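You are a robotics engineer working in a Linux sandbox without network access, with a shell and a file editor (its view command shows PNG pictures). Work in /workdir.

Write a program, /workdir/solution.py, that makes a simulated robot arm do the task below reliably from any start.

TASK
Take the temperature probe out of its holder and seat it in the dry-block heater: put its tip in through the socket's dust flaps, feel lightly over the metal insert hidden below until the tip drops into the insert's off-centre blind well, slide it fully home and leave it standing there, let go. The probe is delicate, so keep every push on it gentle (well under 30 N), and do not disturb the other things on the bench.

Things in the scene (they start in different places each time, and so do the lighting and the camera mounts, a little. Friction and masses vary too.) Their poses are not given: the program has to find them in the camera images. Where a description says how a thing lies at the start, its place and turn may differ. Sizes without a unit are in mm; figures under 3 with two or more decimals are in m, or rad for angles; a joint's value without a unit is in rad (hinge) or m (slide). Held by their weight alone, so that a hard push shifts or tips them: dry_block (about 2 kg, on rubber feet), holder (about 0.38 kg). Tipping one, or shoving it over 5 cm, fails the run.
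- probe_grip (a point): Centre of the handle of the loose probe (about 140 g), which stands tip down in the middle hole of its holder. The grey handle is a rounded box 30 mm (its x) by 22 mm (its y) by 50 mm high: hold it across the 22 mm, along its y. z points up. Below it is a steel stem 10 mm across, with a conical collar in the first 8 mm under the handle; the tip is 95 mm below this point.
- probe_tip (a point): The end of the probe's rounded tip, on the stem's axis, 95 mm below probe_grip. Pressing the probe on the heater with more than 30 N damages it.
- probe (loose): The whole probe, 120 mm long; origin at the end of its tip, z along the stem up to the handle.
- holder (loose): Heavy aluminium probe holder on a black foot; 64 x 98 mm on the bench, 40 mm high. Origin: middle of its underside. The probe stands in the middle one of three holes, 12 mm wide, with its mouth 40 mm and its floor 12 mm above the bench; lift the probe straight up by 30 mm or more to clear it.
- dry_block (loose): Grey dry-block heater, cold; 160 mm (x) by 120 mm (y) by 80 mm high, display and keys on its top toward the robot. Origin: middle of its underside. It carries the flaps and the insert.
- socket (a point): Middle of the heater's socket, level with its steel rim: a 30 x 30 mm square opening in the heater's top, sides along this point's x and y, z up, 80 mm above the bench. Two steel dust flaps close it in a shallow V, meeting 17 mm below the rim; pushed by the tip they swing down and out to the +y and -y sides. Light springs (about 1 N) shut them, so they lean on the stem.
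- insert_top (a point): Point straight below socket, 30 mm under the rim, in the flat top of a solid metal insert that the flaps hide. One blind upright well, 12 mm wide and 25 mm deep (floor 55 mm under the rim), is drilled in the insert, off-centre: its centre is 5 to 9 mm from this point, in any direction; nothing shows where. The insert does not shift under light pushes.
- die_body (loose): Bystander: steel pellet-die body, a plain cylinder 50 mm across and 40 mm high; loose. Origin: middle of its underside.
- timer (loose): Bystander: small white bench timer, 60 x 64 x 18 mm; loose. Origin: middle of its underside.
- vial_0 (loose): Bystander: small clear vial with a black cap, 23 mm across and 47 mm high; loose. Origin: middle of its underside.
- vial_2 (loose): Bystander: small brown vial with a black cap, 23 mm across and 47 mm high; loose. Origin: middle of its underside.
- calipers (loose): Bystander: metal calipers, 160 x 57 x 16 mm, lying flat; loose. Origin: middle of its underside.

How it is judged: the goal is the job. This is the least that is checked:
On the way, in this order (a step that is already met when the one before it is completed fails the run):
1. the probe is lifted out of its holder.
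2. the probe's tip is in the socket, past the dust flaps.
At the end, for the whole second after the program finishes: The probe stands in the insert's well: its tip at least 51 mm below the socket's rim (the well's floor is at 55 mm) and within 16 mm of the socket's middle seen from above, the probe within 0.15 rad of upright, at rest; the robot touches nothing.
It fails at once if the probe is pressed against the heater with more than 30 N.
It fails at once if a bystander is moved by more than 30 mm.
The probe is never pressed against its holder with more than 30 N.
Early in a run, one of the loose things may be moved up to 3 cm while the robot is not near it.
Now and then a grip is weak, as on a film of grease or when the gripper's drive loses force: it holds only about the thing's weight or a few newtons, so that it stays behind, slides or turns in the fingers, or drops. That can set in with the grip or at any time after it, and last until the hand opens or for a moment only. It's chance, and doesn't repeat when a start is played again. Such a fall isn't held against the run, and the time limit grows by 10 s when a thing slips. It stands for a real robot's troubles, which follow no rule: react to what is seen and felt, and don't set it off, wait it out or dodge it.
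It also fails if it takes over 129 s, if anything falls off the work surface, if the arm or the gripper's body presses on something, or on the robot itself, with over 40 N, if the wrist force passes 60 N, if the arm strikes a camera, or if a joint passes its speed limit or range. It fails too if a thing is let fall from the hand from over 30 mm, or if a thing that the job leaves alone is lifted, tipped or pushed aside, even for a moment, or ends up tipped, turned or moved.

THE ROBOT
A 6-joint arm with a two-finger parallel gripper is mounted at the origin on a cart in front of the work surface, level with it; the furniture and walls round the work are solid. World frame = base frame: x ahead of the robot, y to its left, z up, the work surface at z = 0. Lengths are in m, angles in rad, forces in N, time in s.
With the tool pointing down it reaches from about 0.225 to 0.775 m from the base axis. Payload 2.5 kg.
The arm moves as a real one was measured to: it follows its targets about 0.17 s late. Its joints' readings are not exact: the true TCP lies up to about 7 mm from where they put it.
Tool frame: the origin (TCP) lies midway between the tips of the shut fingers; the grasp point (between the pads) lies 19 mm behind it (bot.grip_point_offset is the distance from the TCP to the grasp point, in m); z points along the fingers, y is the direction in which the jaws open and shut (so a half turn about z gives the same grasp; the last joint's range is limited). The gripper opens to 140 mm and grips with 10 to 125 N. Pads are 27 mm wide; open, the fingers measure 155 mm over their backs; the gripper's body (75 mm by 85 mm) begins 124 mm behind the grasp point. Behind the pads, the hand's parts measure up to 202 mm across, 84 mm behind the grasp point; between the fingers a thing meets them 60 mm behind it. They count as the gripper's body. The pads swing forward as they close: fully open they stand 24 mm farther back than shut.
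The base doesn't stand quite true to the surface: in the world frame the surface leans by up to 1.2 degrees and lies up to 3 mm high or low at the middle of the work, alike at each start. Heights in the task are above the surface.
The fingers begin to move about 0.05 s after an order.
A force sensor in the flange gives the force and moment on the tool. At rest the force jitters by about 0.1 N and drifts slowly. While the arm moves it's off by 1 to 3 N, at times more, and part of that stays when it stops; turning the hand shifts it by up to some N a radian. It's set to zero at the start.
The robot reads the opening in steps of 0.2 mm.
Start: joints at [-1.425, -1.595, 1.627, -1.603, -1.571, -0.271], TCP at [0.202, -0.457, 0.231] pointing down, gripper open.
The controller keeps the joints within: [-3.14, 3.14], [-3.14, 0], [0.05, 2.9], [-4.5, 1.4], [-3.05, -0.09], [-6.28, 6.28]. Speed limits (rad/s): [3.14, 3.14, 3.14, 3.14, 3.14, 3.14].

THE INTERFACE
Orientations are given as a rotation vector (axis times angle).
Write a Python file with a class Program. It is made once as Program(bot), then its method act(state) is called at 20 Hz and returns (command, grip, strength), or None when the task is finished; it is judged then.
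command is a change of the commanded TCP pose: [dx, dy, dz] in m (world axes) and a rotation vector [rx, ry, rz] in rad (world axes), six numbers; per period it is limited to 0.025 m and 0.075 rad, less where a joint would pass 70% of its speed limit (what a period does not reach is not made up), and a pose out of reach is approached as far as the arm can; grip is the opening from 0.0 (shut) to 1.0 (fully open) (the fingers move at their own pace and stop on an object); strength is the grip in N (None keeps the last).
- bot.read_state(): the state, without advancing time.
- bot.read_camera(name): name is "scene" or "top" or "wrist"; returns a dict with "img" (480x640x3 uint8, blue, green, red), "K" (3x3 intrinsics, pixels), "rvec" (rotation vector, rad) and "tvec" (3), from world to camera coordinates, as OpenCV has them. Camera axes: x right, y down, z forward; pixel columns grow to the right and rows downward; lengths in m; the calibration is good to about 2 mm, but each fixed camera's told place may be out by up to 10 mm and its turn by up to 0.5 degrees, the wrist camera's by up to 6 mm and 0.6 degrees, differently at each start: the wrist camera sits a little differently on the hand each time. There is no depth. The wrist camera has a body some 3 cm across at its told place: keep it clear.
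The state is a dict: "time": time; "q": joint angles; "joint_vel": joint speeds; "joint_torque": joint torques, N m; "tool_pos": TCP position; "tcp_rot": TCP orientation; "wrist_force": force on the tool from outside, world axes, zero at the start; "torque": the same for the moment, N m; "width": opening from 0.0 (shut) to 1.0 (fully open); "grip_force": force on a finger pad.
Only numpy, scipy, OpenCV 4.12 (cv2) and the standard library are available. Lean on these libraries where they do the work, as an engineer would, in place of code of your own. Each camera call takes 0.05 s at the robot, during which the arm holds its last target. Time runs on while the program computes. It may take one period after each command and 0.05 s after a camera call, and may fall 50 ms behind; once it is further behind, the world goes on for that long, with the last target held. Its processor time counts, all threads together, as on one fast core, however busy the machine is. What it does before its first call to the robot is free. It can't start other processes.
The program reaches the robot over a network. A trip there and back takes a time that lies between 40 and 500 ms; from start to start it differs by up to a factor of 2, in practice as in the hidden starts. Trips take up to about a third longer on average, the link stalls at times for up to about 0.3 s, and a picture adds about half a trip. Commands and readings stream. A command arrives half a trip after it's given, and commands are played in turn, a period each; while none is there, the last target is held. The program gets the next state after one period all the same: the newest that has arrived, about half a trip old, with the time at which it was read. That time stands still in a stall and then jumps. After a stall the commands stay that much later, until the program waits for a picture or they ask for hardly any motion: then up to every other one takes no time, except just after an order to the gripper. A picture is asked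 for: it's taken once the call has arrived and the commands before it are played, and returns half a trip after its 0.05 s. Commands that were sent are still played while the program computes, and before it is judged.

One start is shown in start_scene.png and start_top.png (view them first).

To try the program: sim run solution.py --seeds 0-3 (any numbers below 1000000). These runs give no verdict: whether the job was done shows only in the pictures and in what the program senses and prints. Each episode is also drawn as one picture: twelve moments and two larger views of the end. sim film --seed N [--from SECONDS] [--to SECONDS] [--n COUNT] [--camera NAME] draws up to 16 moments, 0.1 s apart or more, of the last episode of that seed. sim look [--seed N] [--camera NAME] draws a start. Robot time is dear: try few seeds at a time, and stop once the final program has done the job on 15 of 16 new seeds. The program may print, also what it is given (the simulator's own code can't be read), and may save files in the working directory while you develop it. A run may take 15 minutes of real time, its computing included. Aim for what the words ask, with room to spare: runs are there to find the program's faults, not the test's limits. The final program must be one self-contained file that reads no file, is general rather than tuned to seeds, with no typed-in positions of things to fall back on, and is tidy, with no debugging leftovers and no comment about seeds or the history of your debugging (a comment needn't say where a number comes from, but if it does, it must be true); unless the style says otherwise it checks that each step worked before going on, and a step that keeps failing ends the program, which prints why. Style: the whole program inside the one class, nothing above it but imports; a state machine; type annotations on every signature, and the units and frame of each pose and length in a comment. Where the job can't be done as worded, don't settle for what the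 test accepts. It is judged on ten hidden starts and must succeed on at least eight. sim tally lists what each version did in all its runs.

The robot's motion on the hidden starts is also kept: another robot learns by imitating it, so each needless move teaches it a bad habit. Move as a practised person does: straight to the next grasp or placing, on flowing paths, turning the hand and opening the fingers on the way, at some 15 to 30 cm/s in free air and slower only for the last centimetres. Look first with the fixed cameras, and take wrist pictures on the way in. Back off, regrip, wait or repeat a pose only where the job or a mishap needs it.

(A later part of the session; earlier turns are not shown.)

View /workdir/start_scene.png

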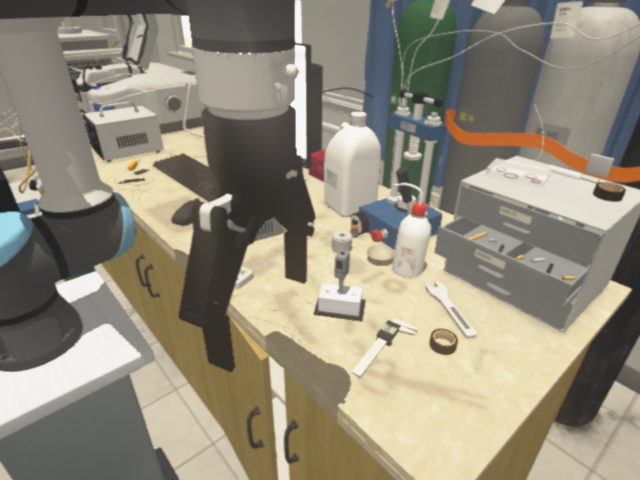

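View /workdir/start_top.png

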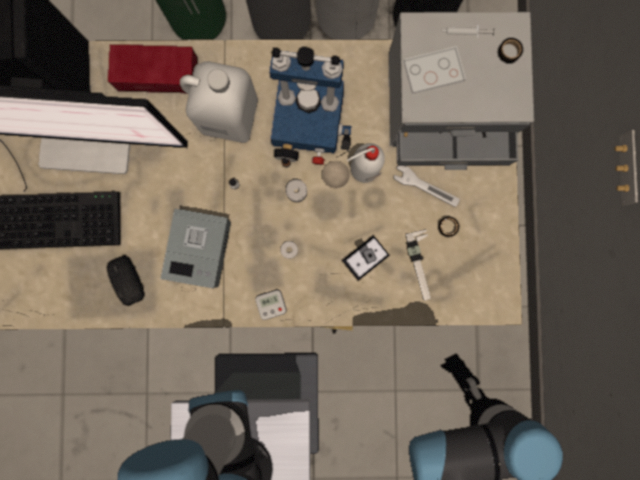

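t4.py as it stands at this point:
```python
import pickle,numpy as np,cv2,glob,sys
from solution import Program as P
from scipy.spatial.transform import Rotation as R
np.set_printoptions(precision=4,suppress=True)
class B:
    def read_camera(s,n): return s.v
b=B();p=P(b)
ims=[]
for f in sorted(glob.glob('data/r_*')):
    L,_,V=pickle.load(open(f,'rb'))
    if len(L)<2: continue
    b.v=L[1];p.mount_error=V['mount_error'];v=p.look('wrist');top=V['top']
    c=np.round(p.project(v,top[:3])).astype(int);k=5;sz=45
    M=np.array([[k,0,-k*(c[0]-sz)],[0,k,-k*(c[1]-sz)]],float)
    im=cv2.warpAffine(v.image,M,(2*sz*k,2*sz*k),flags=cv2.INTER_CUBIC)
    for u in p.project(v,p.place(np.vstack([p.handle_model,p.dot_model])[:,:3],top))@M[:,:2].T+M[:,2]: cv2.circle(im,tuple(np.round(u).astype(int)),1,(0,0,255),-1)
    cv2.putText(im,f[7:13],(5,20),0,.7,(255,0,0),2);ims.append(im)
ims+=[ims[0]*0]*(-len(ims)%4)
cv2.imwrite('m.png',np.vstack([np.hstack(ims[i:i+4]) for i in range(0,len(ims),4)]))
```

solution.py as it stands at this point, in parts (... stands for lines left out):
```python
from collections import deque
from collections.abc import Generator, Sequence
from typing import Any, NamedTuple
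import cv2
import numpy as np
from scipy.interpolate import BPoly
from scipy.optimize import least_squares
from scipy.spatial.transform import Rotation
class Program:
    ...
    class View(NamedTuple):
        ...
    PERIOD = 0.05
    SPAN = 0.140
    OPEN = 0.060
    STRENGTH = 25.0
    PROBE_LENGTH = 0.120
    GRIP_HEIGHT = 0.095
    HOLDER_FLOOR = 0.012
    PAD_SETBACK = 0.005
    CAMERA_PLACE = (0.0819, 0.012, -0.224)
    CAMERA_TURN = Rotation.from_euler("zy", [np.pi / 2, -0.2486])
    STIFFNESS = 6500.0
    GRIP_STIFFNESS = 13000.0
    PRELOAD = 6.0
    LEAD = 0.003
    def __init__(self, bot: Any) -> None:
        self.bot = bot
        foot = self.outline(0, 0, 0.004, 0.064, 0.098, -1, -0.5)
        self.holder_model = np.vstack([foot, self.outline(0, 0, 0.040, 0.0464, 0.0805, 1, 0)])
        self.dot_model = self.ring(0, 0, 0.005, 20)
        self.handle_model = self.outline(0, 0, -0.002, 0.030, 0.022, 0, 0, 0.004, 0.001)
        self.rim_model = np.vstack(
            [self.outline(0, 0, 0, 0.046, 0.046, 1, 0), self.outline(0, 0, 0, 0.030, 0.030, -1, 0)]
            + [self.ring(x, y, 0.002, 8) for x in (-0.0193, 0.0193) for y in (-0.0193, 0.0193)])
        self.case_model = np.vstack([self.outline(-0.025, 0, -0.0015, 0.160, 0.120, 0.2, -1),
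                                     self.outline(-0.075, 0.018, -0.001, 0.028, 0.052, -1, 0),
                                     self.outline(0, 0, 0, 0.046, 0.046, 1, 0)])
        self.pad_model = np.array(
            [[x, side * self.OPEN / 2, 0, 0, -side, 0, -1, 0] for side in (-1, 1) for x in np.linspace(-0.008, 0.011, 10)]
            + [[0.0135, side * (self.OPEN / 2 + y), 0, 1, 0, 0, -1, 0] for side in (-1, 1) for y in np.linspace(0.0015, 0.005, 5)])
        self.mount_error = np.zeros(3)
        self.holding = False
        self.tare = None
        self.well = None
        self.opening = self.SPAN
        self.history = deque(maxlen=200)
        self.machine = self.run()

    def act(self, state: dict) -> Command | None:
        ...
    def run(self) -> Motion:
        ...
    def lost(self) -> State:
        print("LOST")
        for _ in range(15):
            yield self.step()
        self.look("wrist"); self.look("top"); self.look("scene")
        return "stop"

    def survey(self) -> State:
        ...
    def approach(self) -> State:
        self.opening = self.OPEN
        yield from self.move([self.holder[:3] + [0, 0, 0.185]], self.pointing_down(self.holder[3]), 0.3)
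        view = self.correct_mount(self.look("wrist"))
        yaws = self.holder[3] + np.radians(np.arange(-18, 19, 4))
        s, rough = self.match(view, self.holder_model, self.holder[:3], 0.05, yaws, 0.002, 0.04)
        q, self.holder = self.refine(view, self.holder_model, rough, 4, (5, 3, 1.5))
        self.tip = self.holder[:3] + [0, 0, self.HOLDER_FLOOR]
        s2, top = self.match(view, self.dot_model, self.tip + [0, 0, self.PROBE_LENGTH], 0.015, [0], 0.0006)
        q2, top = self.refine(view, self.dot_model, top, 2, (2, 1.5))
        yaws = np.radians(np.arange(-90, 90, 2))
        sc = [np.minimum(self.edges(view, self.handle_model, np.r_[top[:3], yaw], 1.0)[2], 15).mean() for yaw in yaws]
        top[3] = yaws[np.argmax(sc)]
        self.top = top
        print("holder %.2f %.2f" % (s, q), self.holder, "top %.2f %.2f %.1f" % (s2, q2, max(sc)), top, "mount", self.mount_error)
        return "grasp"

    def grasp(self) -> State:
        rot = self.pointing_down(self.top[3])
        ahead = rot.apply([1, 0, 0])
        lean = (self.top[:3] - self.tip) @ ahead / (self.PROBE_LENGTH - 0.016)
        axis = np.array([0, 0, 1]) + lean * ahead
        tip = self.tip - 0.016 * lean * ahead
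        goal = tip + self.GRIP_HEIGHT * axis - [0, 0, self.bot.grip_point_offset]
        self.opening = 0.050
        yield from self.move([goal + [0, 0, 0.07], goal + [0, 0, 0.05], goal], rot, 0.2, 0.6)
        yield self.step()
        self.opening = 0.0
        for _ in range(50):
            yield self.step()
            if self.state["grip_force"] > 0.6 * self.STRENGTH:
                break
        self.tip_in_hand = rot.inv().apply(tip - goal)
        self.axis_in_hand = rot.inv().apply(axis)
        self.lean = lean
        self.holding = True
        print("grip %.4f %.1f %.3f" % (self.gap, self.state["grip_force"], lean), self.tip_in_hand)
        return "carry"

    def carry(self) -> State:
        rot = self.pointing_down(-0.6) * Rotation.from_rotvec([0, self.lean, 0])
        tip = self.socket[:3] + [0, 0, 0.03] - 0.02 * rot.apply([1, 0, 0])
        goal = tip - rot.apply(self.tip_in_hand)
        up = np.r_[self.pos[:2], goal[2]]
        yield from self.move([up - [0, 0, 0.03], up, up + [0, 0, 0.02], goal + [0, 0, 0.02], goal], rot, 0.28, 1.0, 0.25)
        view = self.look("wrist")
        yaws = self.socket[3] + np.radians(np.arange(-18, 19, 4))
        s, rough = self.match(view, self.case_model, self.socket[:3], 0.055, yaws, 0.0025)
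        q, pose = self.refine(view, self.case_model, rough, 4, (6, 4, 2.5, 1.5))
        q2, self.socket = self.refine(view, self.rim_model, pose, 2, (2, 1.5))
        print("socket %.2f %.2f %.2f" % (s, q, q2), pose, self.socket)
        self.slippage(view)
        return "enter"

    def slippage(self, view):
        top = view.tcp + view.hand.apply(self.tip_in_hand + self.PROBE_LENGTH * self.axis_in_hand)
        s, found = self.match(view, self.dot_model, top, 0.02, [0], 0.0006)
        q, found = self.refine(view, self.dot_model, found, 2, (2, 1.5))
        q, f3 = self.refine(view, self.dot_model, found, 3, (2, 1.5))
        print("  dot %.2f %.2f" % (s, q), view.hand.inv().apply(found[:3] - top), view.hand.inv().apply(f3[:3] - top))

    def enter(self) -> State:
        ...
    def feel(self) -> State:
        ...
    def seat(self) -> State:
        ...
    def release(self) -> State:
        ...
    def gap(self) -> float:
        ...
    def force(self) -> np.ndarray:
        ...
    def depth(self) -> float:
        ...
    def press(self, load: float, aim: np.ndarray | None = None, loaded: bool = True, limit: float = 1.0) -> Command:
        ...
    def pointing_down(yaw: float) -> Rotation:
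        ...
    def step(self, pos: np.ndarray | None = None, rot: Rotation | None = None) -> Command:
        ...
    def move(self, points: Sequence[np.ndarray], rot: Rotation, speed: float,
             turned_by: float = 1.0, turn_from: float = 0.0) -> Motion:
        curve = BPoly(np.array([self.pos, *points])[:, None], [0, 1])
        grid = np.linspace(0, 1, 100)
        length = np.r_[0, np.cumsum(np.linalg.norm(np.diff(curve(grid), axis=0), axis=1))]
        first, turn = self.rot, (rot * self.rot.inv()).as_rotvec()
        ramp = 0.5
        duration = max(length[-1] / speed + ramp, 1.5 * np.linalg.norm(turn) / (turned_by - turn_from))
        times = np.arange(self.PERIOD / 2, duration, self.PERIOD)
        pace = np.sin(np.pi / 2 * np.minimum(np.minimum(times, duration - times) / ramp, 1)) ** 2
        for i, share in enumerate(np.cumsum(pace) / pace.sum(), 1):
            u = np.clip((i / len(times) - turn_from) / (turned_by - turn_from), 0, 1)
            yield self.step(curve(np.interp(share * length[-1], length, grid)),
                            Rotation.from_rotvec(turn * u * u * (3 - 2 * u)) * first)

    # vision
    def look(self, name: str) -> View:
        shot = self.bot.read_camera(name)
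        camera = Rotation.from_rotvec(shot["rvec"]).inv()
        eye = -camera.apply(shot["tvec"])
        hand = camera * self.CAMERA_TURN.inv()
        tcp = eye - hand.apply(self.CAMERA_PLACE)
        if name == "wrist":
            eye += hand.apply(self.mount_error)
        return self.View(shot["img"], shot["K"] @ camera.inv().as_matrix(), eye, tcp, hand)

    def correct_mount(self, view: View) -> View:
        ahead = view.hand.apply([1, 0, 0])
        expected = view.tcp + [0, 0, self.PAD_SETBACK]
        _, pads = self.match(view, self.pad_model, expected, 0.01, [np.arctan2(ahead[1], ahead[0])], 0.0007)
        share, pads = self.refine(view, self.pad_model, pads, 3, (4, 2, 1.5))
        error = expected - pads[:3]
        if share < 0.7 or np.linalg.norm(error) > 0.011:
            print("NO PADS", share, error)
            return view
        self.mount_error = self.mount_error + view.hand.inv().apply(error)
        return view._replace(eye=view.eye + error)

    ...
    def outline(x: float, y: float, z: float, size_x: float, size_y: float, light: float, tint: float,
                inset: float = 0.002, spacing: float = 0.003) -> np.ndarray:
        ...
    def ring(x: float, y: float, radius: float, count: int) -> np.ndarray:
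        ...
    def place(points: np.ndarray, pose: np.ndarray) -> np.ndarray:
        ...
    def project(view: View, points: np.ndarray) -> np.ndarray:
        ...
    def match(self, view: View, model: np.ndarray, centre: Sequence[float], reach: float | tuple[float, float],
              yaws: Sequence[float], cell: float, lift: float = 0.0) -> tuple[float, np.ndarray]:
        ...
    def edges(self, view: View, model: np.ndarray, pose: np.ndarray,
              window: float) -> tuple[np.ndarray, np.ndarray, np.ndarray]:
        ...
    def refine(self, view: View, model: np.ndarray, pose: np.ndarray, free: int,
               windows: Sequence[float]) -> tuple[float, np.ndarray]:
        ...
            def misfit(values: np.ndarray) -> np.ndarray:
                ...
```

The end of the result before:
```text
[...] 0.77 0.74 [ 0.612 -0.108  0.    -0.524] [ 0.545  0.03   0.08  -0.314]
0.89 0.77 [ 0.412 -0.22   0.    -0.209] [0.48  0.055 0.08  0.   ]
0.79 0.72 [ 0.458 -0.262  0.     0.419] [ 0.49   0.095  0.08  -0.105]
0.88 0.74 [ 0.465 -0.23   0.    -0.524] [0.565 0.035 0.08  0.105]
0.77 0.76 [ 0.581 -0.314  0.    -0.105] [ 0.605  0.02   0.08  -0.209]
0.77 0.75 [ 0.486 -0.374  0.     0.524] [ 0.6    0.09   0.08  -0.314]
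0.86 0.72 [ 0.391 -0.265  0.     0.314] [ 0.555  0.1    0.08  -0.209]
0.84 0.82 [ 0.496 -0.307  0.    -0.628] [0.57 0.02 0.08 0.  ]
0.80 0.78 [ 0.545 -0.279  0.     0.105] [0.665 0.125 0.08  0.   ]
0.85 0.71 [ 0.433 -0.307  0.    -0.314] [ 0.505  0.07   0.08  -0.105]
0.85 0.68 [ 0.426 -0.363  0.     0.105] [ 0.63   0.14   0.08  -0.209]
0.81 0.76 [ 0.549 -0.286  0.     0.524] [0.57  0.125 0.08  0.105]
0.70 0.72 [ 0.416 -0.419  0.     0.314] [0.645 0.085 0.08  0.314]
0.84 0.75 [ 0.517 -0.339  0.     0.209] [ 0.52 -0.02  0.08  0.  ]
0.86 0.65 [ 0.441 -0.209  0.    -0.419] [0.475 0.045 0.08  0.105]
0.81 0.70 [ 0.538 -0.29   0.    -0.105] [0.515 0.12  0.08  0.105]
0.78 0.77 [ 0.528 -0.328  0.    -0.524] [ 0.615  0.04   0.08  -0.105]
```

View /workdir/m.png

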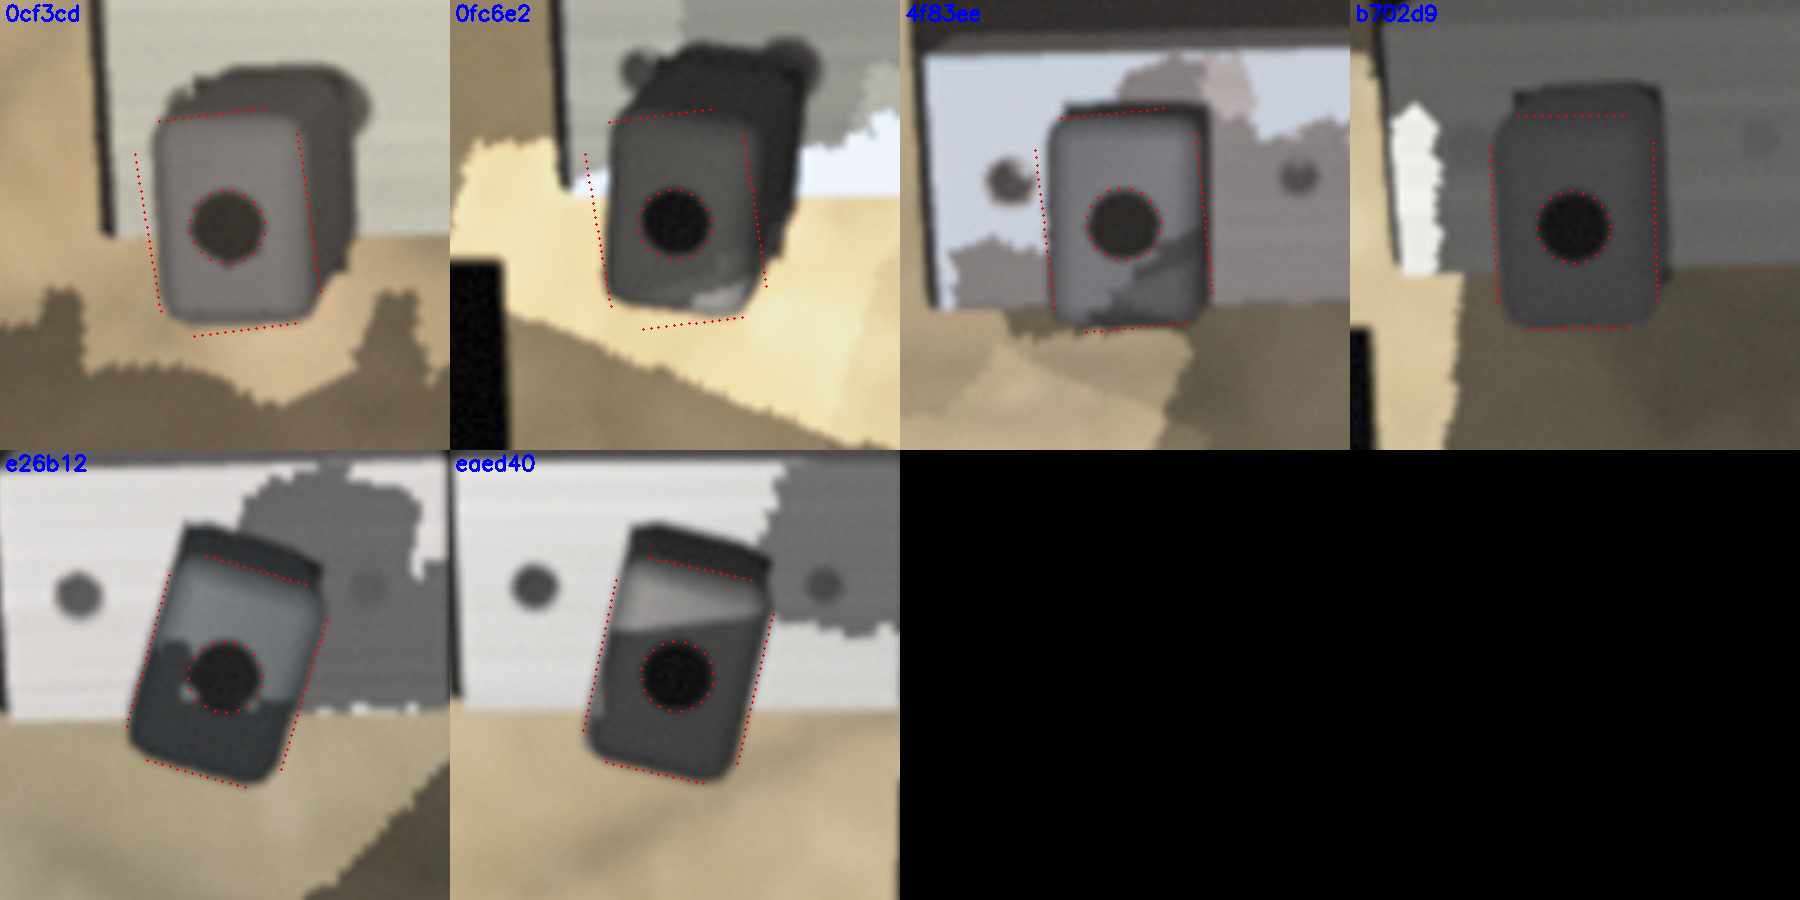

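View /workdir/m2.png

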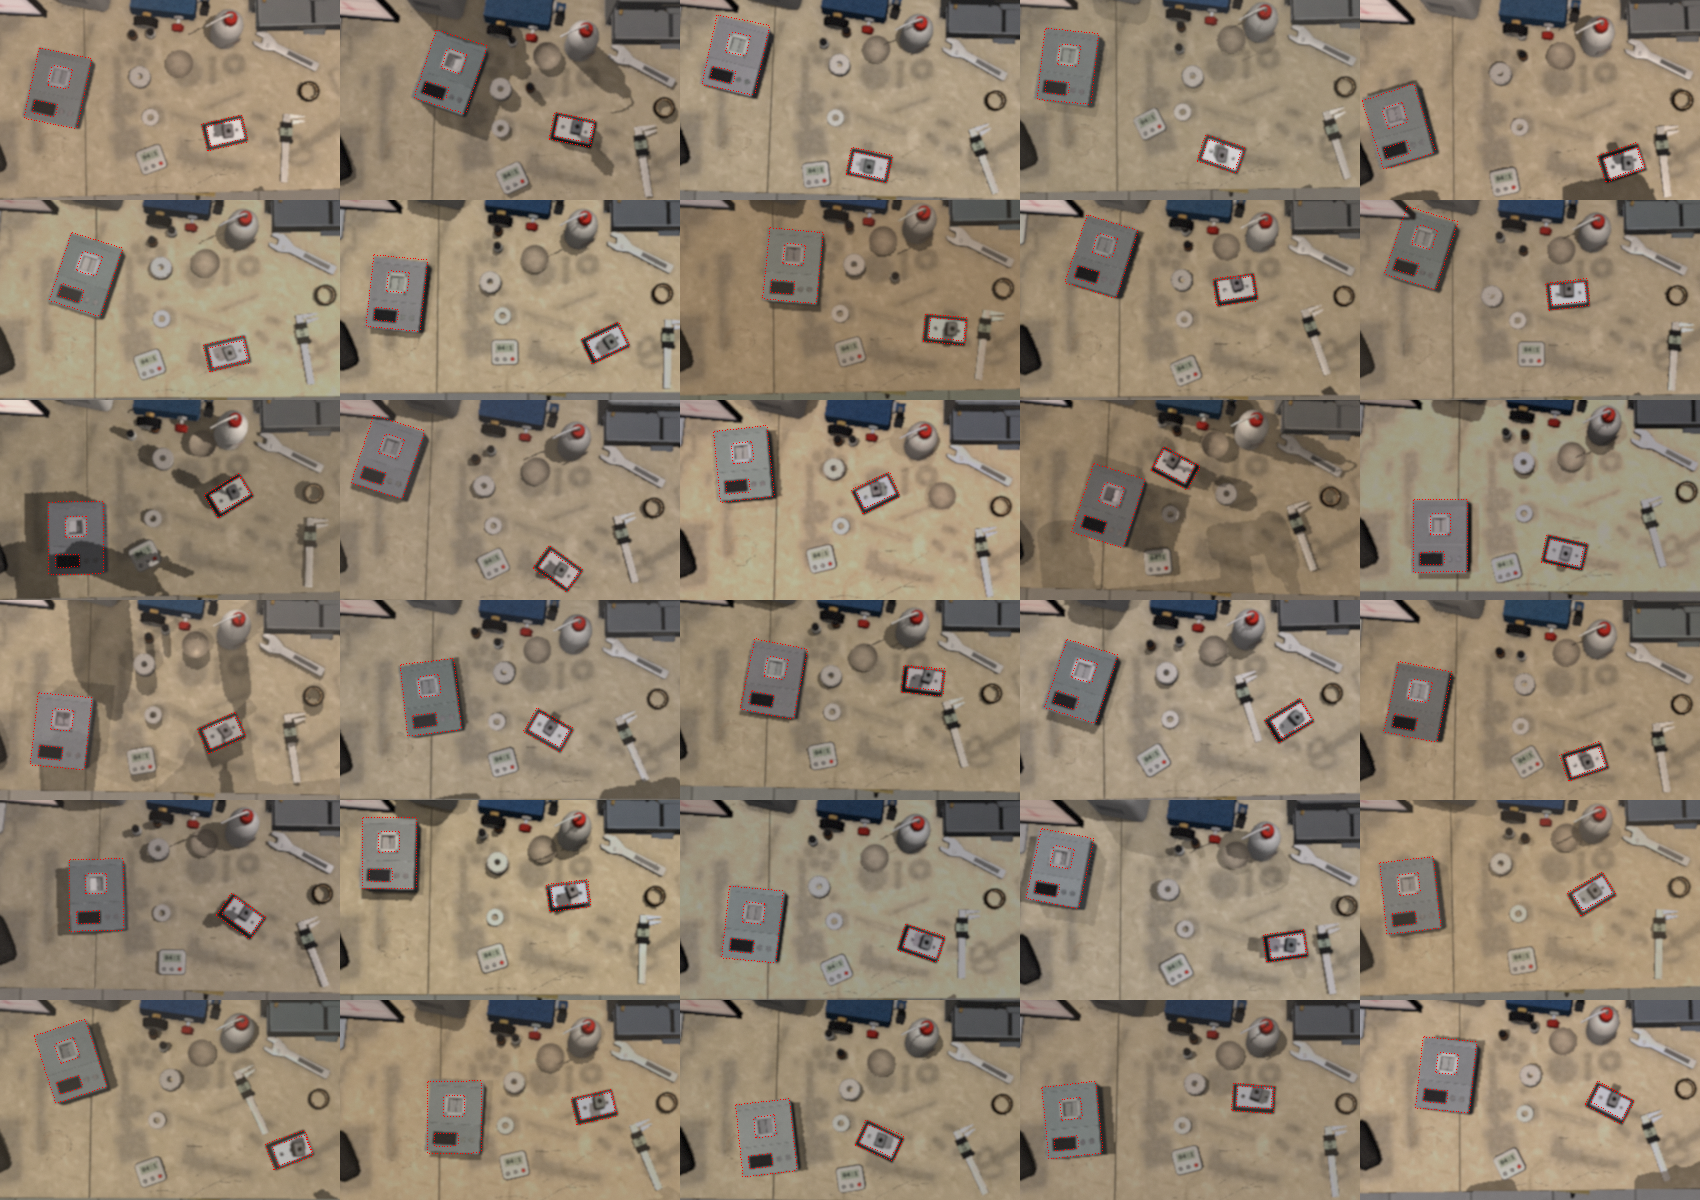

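```bash
cd /workdir; python3 - <<'E'
s=open('solution.py').read()
def rep(a,b):
    global s
    assert a in s,a
    s=s.replace(a,b)
rep("self.ring(0, 0, 0.005, 20)","self.ring(0, 0, 0.0048, 20)")
rep("self.outline(0, 0, -0.002, 0.030, 0.022, 0, 0, 0.004, 0.001)","self.outline(0, 0, -0.002, 0.0288, 0.0208, 0, 0, 0.003, 0.001)")
rep("""        yaws = np.radians(np.arange(-90, 90, 2))
        sc = [np.minimum(self.edges(view, self.handle_model, np.r_[top[:3], yaw], 1.0)[2], 15).mean() for yaw in yaws]
        top[3] = yaws[np.argmax(sc)]
""","""        sc, top[3] = self.handle_yaw(view, top[:3])
""")
rep("max(sc)","sc")
rep("    def correct_mount(",'''    def handle_yaw(self, view: View, top: np.ndarray) -> tuple[float, float]:
        found = []
        for yaw in np.radians(np.arange(-90, 90, 3)):
            pose = np.r_[top, yaw]
            targets, _, contrast = self.edges(view, self.handle_model, pose, 2.5)
            miss = np.linalg.norm(targets - self.project(view, self.place(self.handle_model[:, :3], pose)), axis=1)
            found.append((np.mean(np.minimum(contrast / 10, 1) / (1 + miss ** 2)), yaw))
        return max(found)

    def correct_mount(''')
rep("self.pointing_down(self.holder[3]), 0.3)","self.pointing_down(self.holder[3] - np.pi), 0.3)")
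a=s.index("        rot = self.pointing_down(self.top[3])");b=s.index("        yield self.step()\n        self.opening = 0.0")
s=s[:a]+'''        axis = self.top[:3] - self.tip - [0, 0, 0.016]
        axis /= np.linalg.norm(axis)
        rot = Rotation.align_vectors(axis, [0, 0, 1])[0] * self.pointing_down(self.top[3] - np.pi)
        tip = self.tip + [0, 0, 0.016] - 0.016 * axis
        goal = tip + (self.GRIP_HEIGHT - self.bot.grip_point_offset) * axis
        lean = np.arccos(axis[2])
        yield from self.move([goal + 0.075 * axis, goal + 0.055 * axis, goal], rot, 0.2, 0.5)
'''+s[b:]
rep("        yield self.step()\n        self.opening = 0.0","        self.opening = 0.0")
rep("self.pointing_down(-0.6) * Rotation.from_rotvec([0, self.lean, 0])","self.pointing_down(np.pi)")
rep("[0, 0, 0.03] - 0.02 *","[0, 0, 0.04] - 0.02 *")
rep("""        up = np.r_[self.pos[:2], goal[2]]
""","""        up = self.pos + self.rot.apply(self.axis_in_hand) * (goal[2] - self.pos[2])
""")
rep("goal + [0, 0, 0.02], goal]","goal + [0, 0, 0.01], goal]")
rep('''        first, turn = self.rot, (rot * self.rot.inv()).as_rotvec()
        ramp = 0.5
        duration = max(length[-1] / speed + ramp, 1.5 * np.linalg.norm(turn) / (turned_by - turn_from))
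        times = np.arange(self.PERIOD / 2, duration, self.PERIOD)
        pace = np.sin(np.pi / 2 * np.minimum(np.minimum(times, duration - times) / ramp, 1)) ** 2
        for i, share in enumerate(np.cumsum(pace) / pace.sum(), 1):
            u = np.clip((i / len(times) - turn_from) / (turned_by - turn_from), 0, 1)
            yield self.step(curve(np.interp(share * length[-1], length, grid)),
                            Rotation.from_rotvec(turn * u * u * (3 - 2 * u)) * first)
''','''        first, turn = self.rot, (rot * self.rot.inv()).as_rotvec()
        window = turned_by - turn_from
        duration = max(length[-1] / speed + 0.5, (np.linalg.norm(turn) / self.TURN_RATE + 0.3) / window)
        times = np.arange(self.PERIOD / 2, duration, self.PERIOD)
        along = self.progress(times, 0, duration, 0.5)
        turned = self.progress(times, turn_from * duration, turned_by * duration, 0.3)
        for u, share in zip(np.interp(along * length[-1], length, grid), turned):
            yield self.step(curve(u), Rotation.from_rotvec(turn * share) * first)

    @staticmethod
    def progress(times: np.ndarray, start: float, end: float, ramp: float) -> np.ndarray:
        pace = np.sin(np.pi / 2 * np.clip(np.minimum(times - start, end - times) / ramp, 0, 1)) ** 2
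        return np.cumsum(pace) / pace.sum()
''')
rep("    LEAD =","    TURN_RATE = 1.4\n    LEAD =")
rep("        self.slippage(view)\n","        self.slippage(view)\n")
rep('''        print("  dot''','''        slide = (view.hand.inv().apply(found[:3] - top))[0] / 0.455
        self.tip_in_hand = self.tip_in_hand + [0, 0, slide]
        print("  dot''')
open('solution.py','w').write(s)
E
sed -i "s/top=V\['top'\]/top=V['top'];q,top[3]=p.handle_yaw(v,top[:3]);print(q)/" t4.py; python3 t4.py; cat solution.py wrap.py > dev.py; sim run dev.py --seeds 5-8
```

View /workdir/m.png

```text
0.7693761775514848
0.5509392250224018
0.45055329734361765
0.48665760614998593
0.7156548347616118
0.7651573627996143
seed 5: ran (30.5 s, 0.3 s of it while the program computed)
  peaks (forces smoothed over 0.04 s; joint_speed as a share of its limit): {'wrist_N': 14.74, 'joint_speed': 0.62}
  printed:
    survey 0.8602607062248768 [ 0.423  -0.1885  0.     -0.3142] 0.70363859190558 [ 0.605   0.105   0.08   -0.1047]
    0.00 approach 0fc6e2
    holder 0.68 0.73 [ 0.4247 -0.1937  0.0028 -0.3307] top 0.98 1.00 0.8 [ 0.4256 -0.1808  0.1348 -0.4189] mount [-0.0037 -0.0015 -0.0017]
    2.77 grasp 0fc6e2
    grip 0.0214 27.2 0.123 [ 0.     -0.      0.0762]
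    5.42 carry 0fc6e2
    socket 0.74 0.96 0.74 [ 0.5805  0.122   0.0779 -0.1498] [ 0.5808  0.1222  0.0779 -0.1498]
      dot 0.98 1.00 [-0.0004 -0.0001  0.    ] [-0.0005 -0.0001  0.0003]
    7.41 enter 0fc6e2
    insert at 0.0263
    12.27 feel 0fc6e2
    dip 118 103 [ 0.0044 -0.0055] level 0.0263
    18.64 seat 0fc6e2
    floor 0.0512 [-0.7078  0.2295  4.1709] [ 0.0058 -0.0053]
    26.88 release 0fc6e2
    final 0.96 1.00 [ 0.0084 -0.0066  0.062 ]
seed 6: ran (26.25 s, 0.33 s of it while the program computed)
  peaks (forces smoothed over 0.04 s; joint_speed as a share of its limit): {'wrist_N': 18.37, 'joint_speed': 0.6}
  printed:
    survey 0.7650463056762189 [ 0.57   -0.3495  0.      0.    ] 0.7513653274870267 [ 0.5     0.045   0.08   -0.1047]
    0.00 approach 616718
    holder 0.68 0.77 [ 0.5724 -0.3511  0.005   0.0099] top 0.97 1.00 0.6 [ 0.5823 -0.3477  0.137   0.2618] mount [ 0.0013 -0.0016  0.0051]
    2.55 grasp 616718
    grip 0.0214 26.6 0.100 [ 0.     -0.      0.0762]
    5.01 carry 616718
    socket 0.67 0.83 0.59 [ 0.5292  0.0486  0.0785 -0.0806] [ 0.5297  0.0488  0.0785 -0.0806]
      dot 0.98 1.00 [-0.0003  0.0001 -0.    ] [-0.0011  0.      0.0018]
    7.20 enter 616718
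    insert at 0.0268
    11.44 feel 616718
    dip 68 53 [-0.0069  0.0013] level 0.0269
    15.28 seat 616718
    floor 0.0519 [-1.5287  0.2673  4.2087] [-0.0079  0.0004]
    22.85 release 616718
    final 0.98 1.00 [-0.0039 -0.0017  0.0642]
seed 7: ran (28.43 s, 0.33 s of it while the program computed)
  peaks (forces smoothed over 0.04 s; joint_speed as a share of its limit): {'wrist_N': 13.81, 'joint_speed': 0.56}
  printed:
    survey 0.8700196198902684 [ 0.3845 -0.3355  0.      0.    ] 0.6361386375705691 [ 0.6     0.12    0.08   -0.2094]
    0.00 approach 80d5c9
    holder 0.70 0.69 [ 0.3846 -0.3395  0.0034  0.0515] top 0.97 1.00 0.5 [ 0.3942 -0.3397  0.1354 -0.1571] mount [0.0014 0.0013 0.0023]
    2.45 grasp 80d5c9
    grip 0.0214 27.3 0.092 [-0.      0.      0.0762]
    4.88 carry 80d5c9
    socket 0.67 0.89 0.77 [ 0.5889  0.1169  0.0779 -0.1813] [ 0.5892  0.1169  0.0779 -0.1813]
      dot 0.98 1.00 [ 0.0006 -0.0003  0.    ] [ 0.0009 -0.0003 -0.0007]
    7.45 enter 80d5c9
    insert at 0.0291
    12.61 feel 80d5c9
    dip 93 81 [-0.0031 -0.0063] level 0.0292
    17.70 seat 80d5c9
    floor 0.0540 [-0.3056 -0.2199  4.6741] [-0.0018 -0.0065]
    25.06 release 80d5c9
    final 0.97 1.00 [0.0089 0.0018 0.061 ]
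seed 8: ran (28.78 s, 0.33 s of it while the program computed)
  peaks (forces smoothed over 0.04 s; joint_speed as a share of its limit): {'wrist_N': 14.23, 'joint_speed': 0.55}
  printed:
    survey 0.7838461468328579 [ 0.493  -0.402   0.     -0.6283] 0.7133695504961223 [0.55   0.115  0.08   0.2094]
    0.00 approach 8eac8e
    holder 0.71 0.81 [ 0.4994 -0.4013  0.0058 -0.5865] top 0.98 1.00 0.5 [ 0.5054 -0.4076  0.1378 -0.7854] mount [0.0023 0.0016 0.0015]
    2.98 grasp 8eac8e
    grip 0.0214 27.3 0.083 [-0.     -0.      0.0762]
    5.44 carry 8eac8e
    socket 0.64 0.85 0.63 [0.565  0.1229 0.0788 0.2028] [0.5652 0.1229 0.0788 0.2028]
      dot 0.98 1.00 [ 0.0006 -0.0003  0.    ] [ 0.0003 -0.0003  0.0006]
    8.12 enter 8eac8e
    insert at 0.0289
    13.15 feel 8eac8e
    dip 85 73 [-0.0032 -0.0062] level 0.0290
    17.89 seat 8eac8e
    floor 0.0539 [-0.0582 -0.2541  4.2898] [-0.002  -0.0063]
    25.29 release 8eac8e
    final 0.97 0.95 [ 0.0023 -0.0024  0.0628]
seed 5 drawn, picture: /workdir/pics/film_17_5.png
seed 6 drawn, picture: /workdir/pics/film_17_6.png
seed 7 drawn, picture: /workdir/pics/film_17_7.png
seed 8 drawn, picture: /workdir/pics/film_17_8.png
4 run
```

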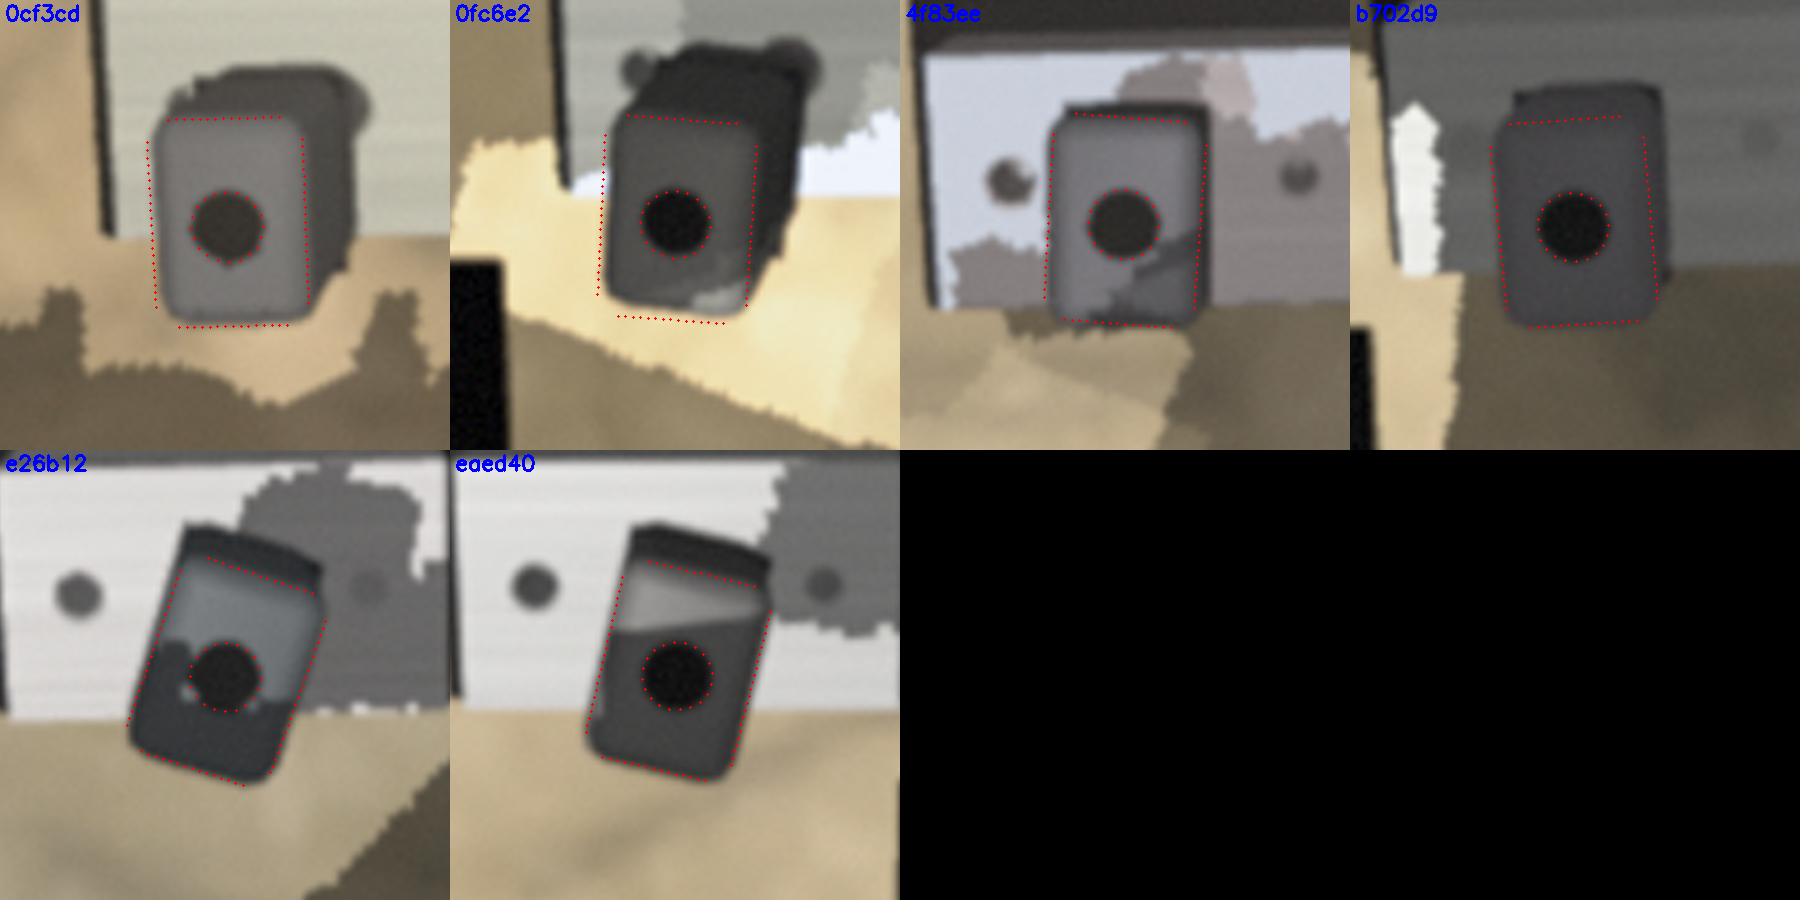

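```bash
cd /workdir; cat > t6.py <<'E'
import pickle,numpy as np,cv2,glob,sys
from solution import Program as P
class B:
    def read_camera(s,n): return s.v
b=B();p=P(b)
ims=[]
for f in sorted(glob.glob('data/r_*')):
    L,_,V=pickle.load(open(f,'rb'))
    if len(L)<3: continue
    b.v=L[2];p.mount_error=V['mount_error'];v=p.look('wrist')
    c=np.round(p.project(v,v.tcp)).astype(int);k=5
    M=np.array([[k,0,-k*(c[0]-38)],[0,k,-k*(c[1]-50)]],float)
    im=cv2.warpAffine(v.image,M,(380,700),flags=cv2.INTER_CUBIC)
    im=(255*(im/255.)**.6).astype(np.uint8)
    ax=V['axis_in_hand'];ex=np.array([-ax[2],0,ax[0]])
    pts=np.array([V['tip_in_hand']+h*ax+x*ex+[0,y,0] for h,x in((.005,.005),(.072,.015),(.085,.015),(.118,.015),(.118,-.015)) for y in(-.008,.008)])
    for u in p.project(v,v.tcp+v.hand.apply(pts))@M[:,:2].T+M[:,2]: cv2.circle(im,tuple(np.round(u).astype(int)),2,(0,0,255),-1)
    cv2.putText(im,f[7:13],(5,20),0,.7,(255,0,0),2);ims.append(im)
ims+=[ims[0]*0]*(-len(ims)%5)
cv2.imwrite('m.png',np.vstack([np.hstack(ims[i:i+5]) for i in range(0,len(ims),5)]))
E
python3 t6.py
```

View /workdir/m.png

View /workdir/pics/film_17_6.png

```text
Traceback (most recent call last):
  File "/workdir/t6.py", line 15, in <module>
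    ax=V['axis_in_hand'];ex=np.array([-ax[2],0,ax[0]])
       ~^^^^^^^^^^^^^^^^
KeyError: 'axis_in_hand'
```

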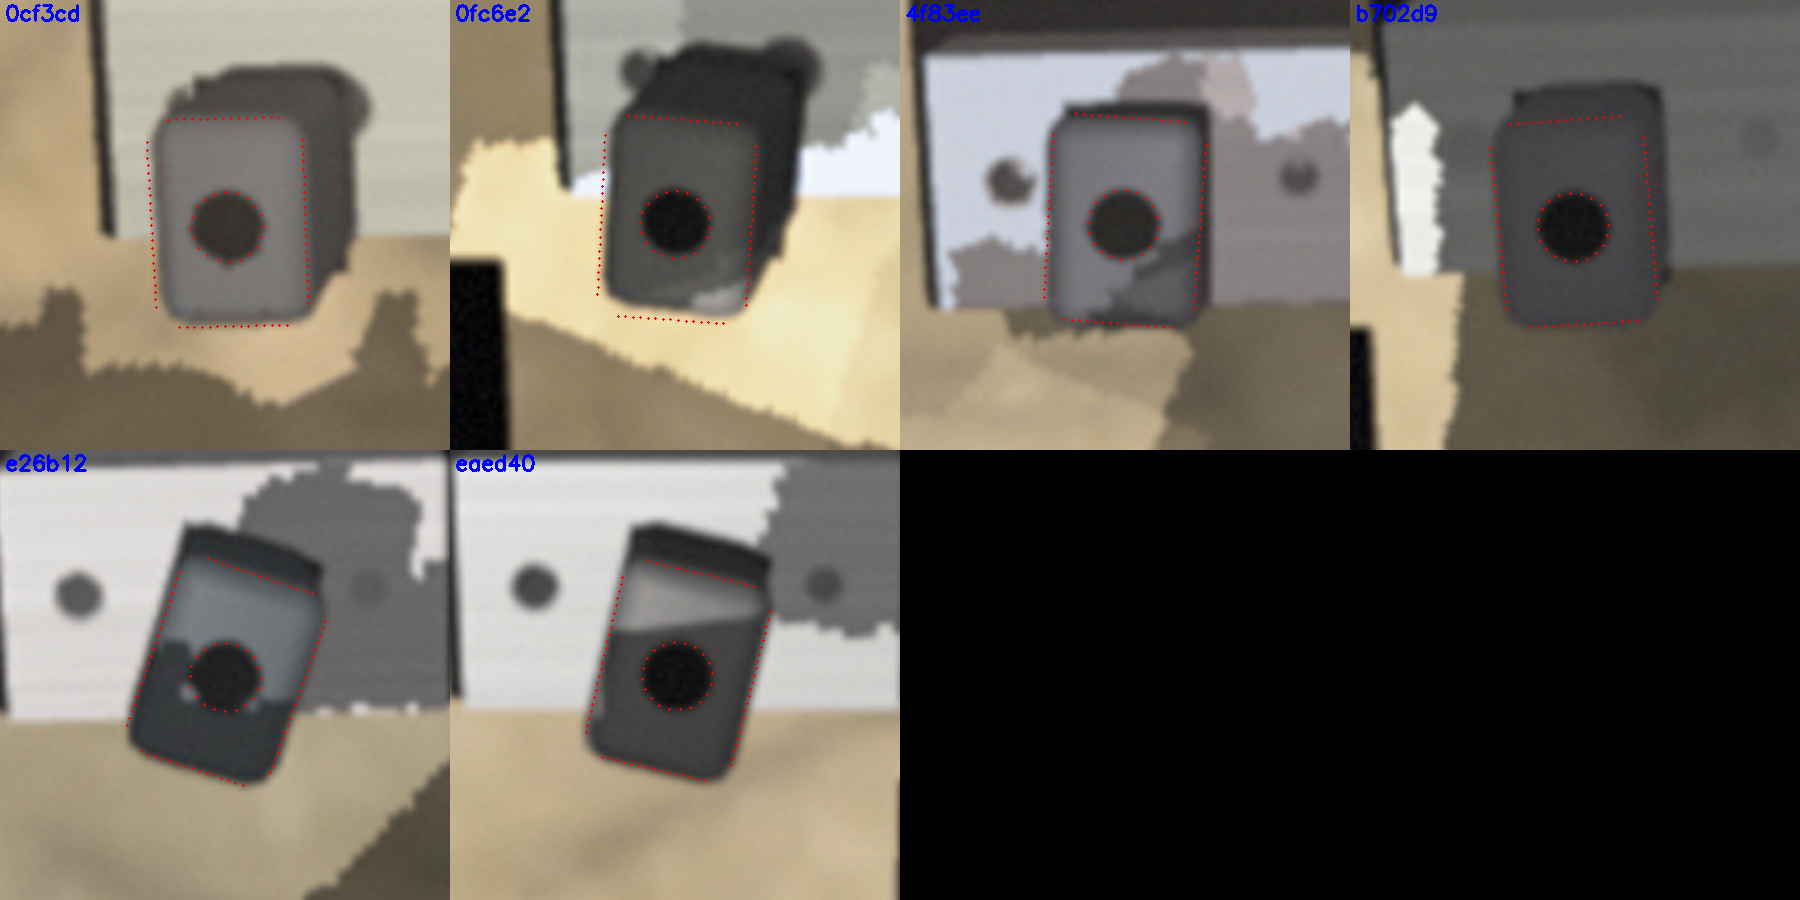

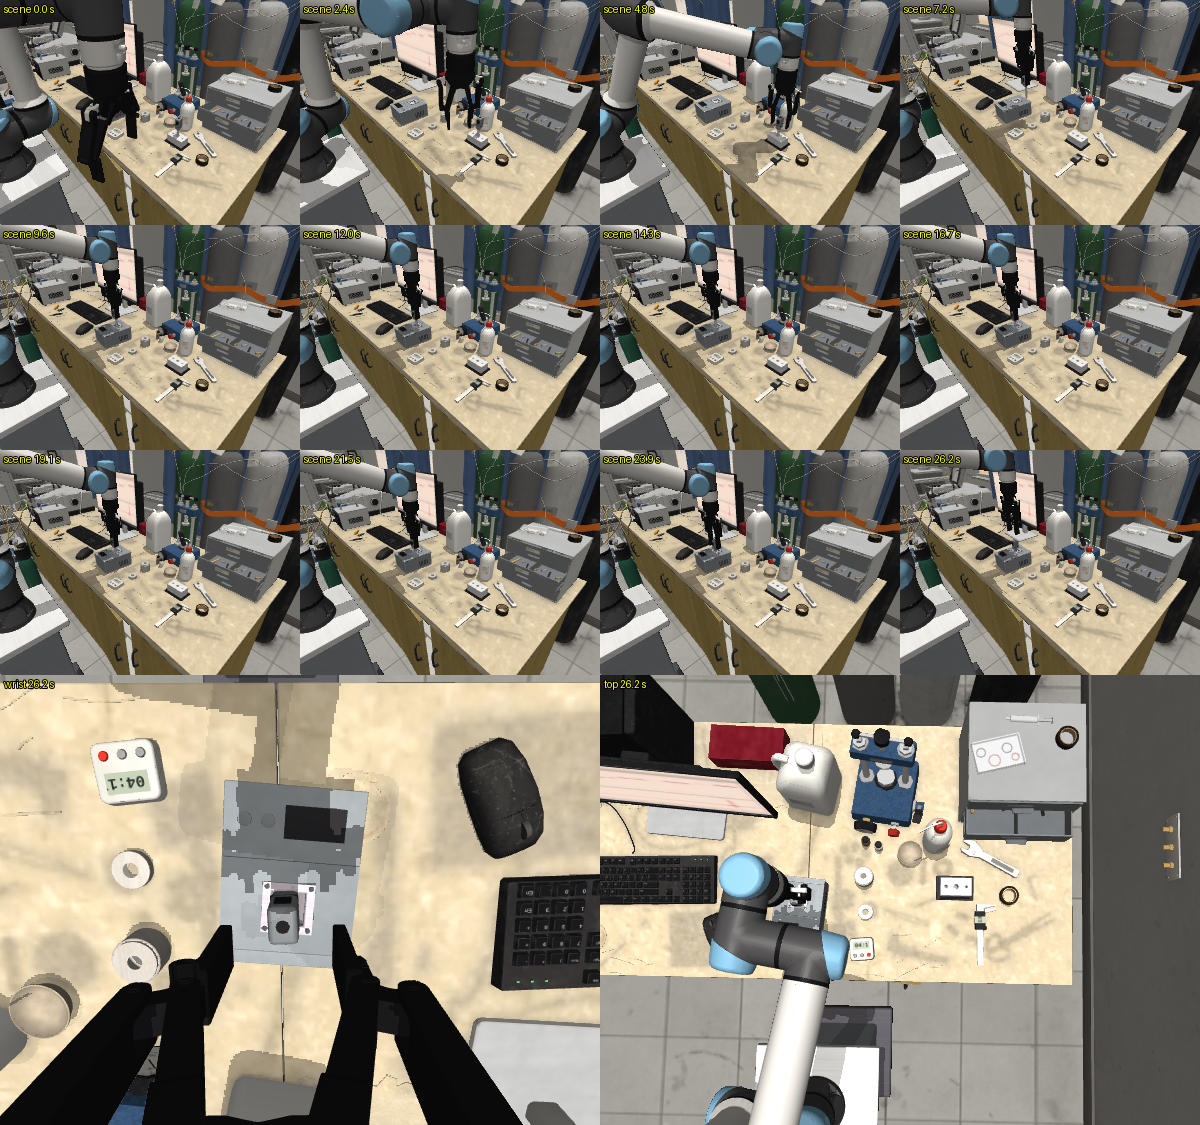

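```bash
cd /workdir; sed -i "s/ax=V\['axis_in_hand'\]/ax=V.get('axis_in_hand',np.array([V['lean'],0,-1]))/" t6.py; python3 t6.py
```

View /workdir/m.png

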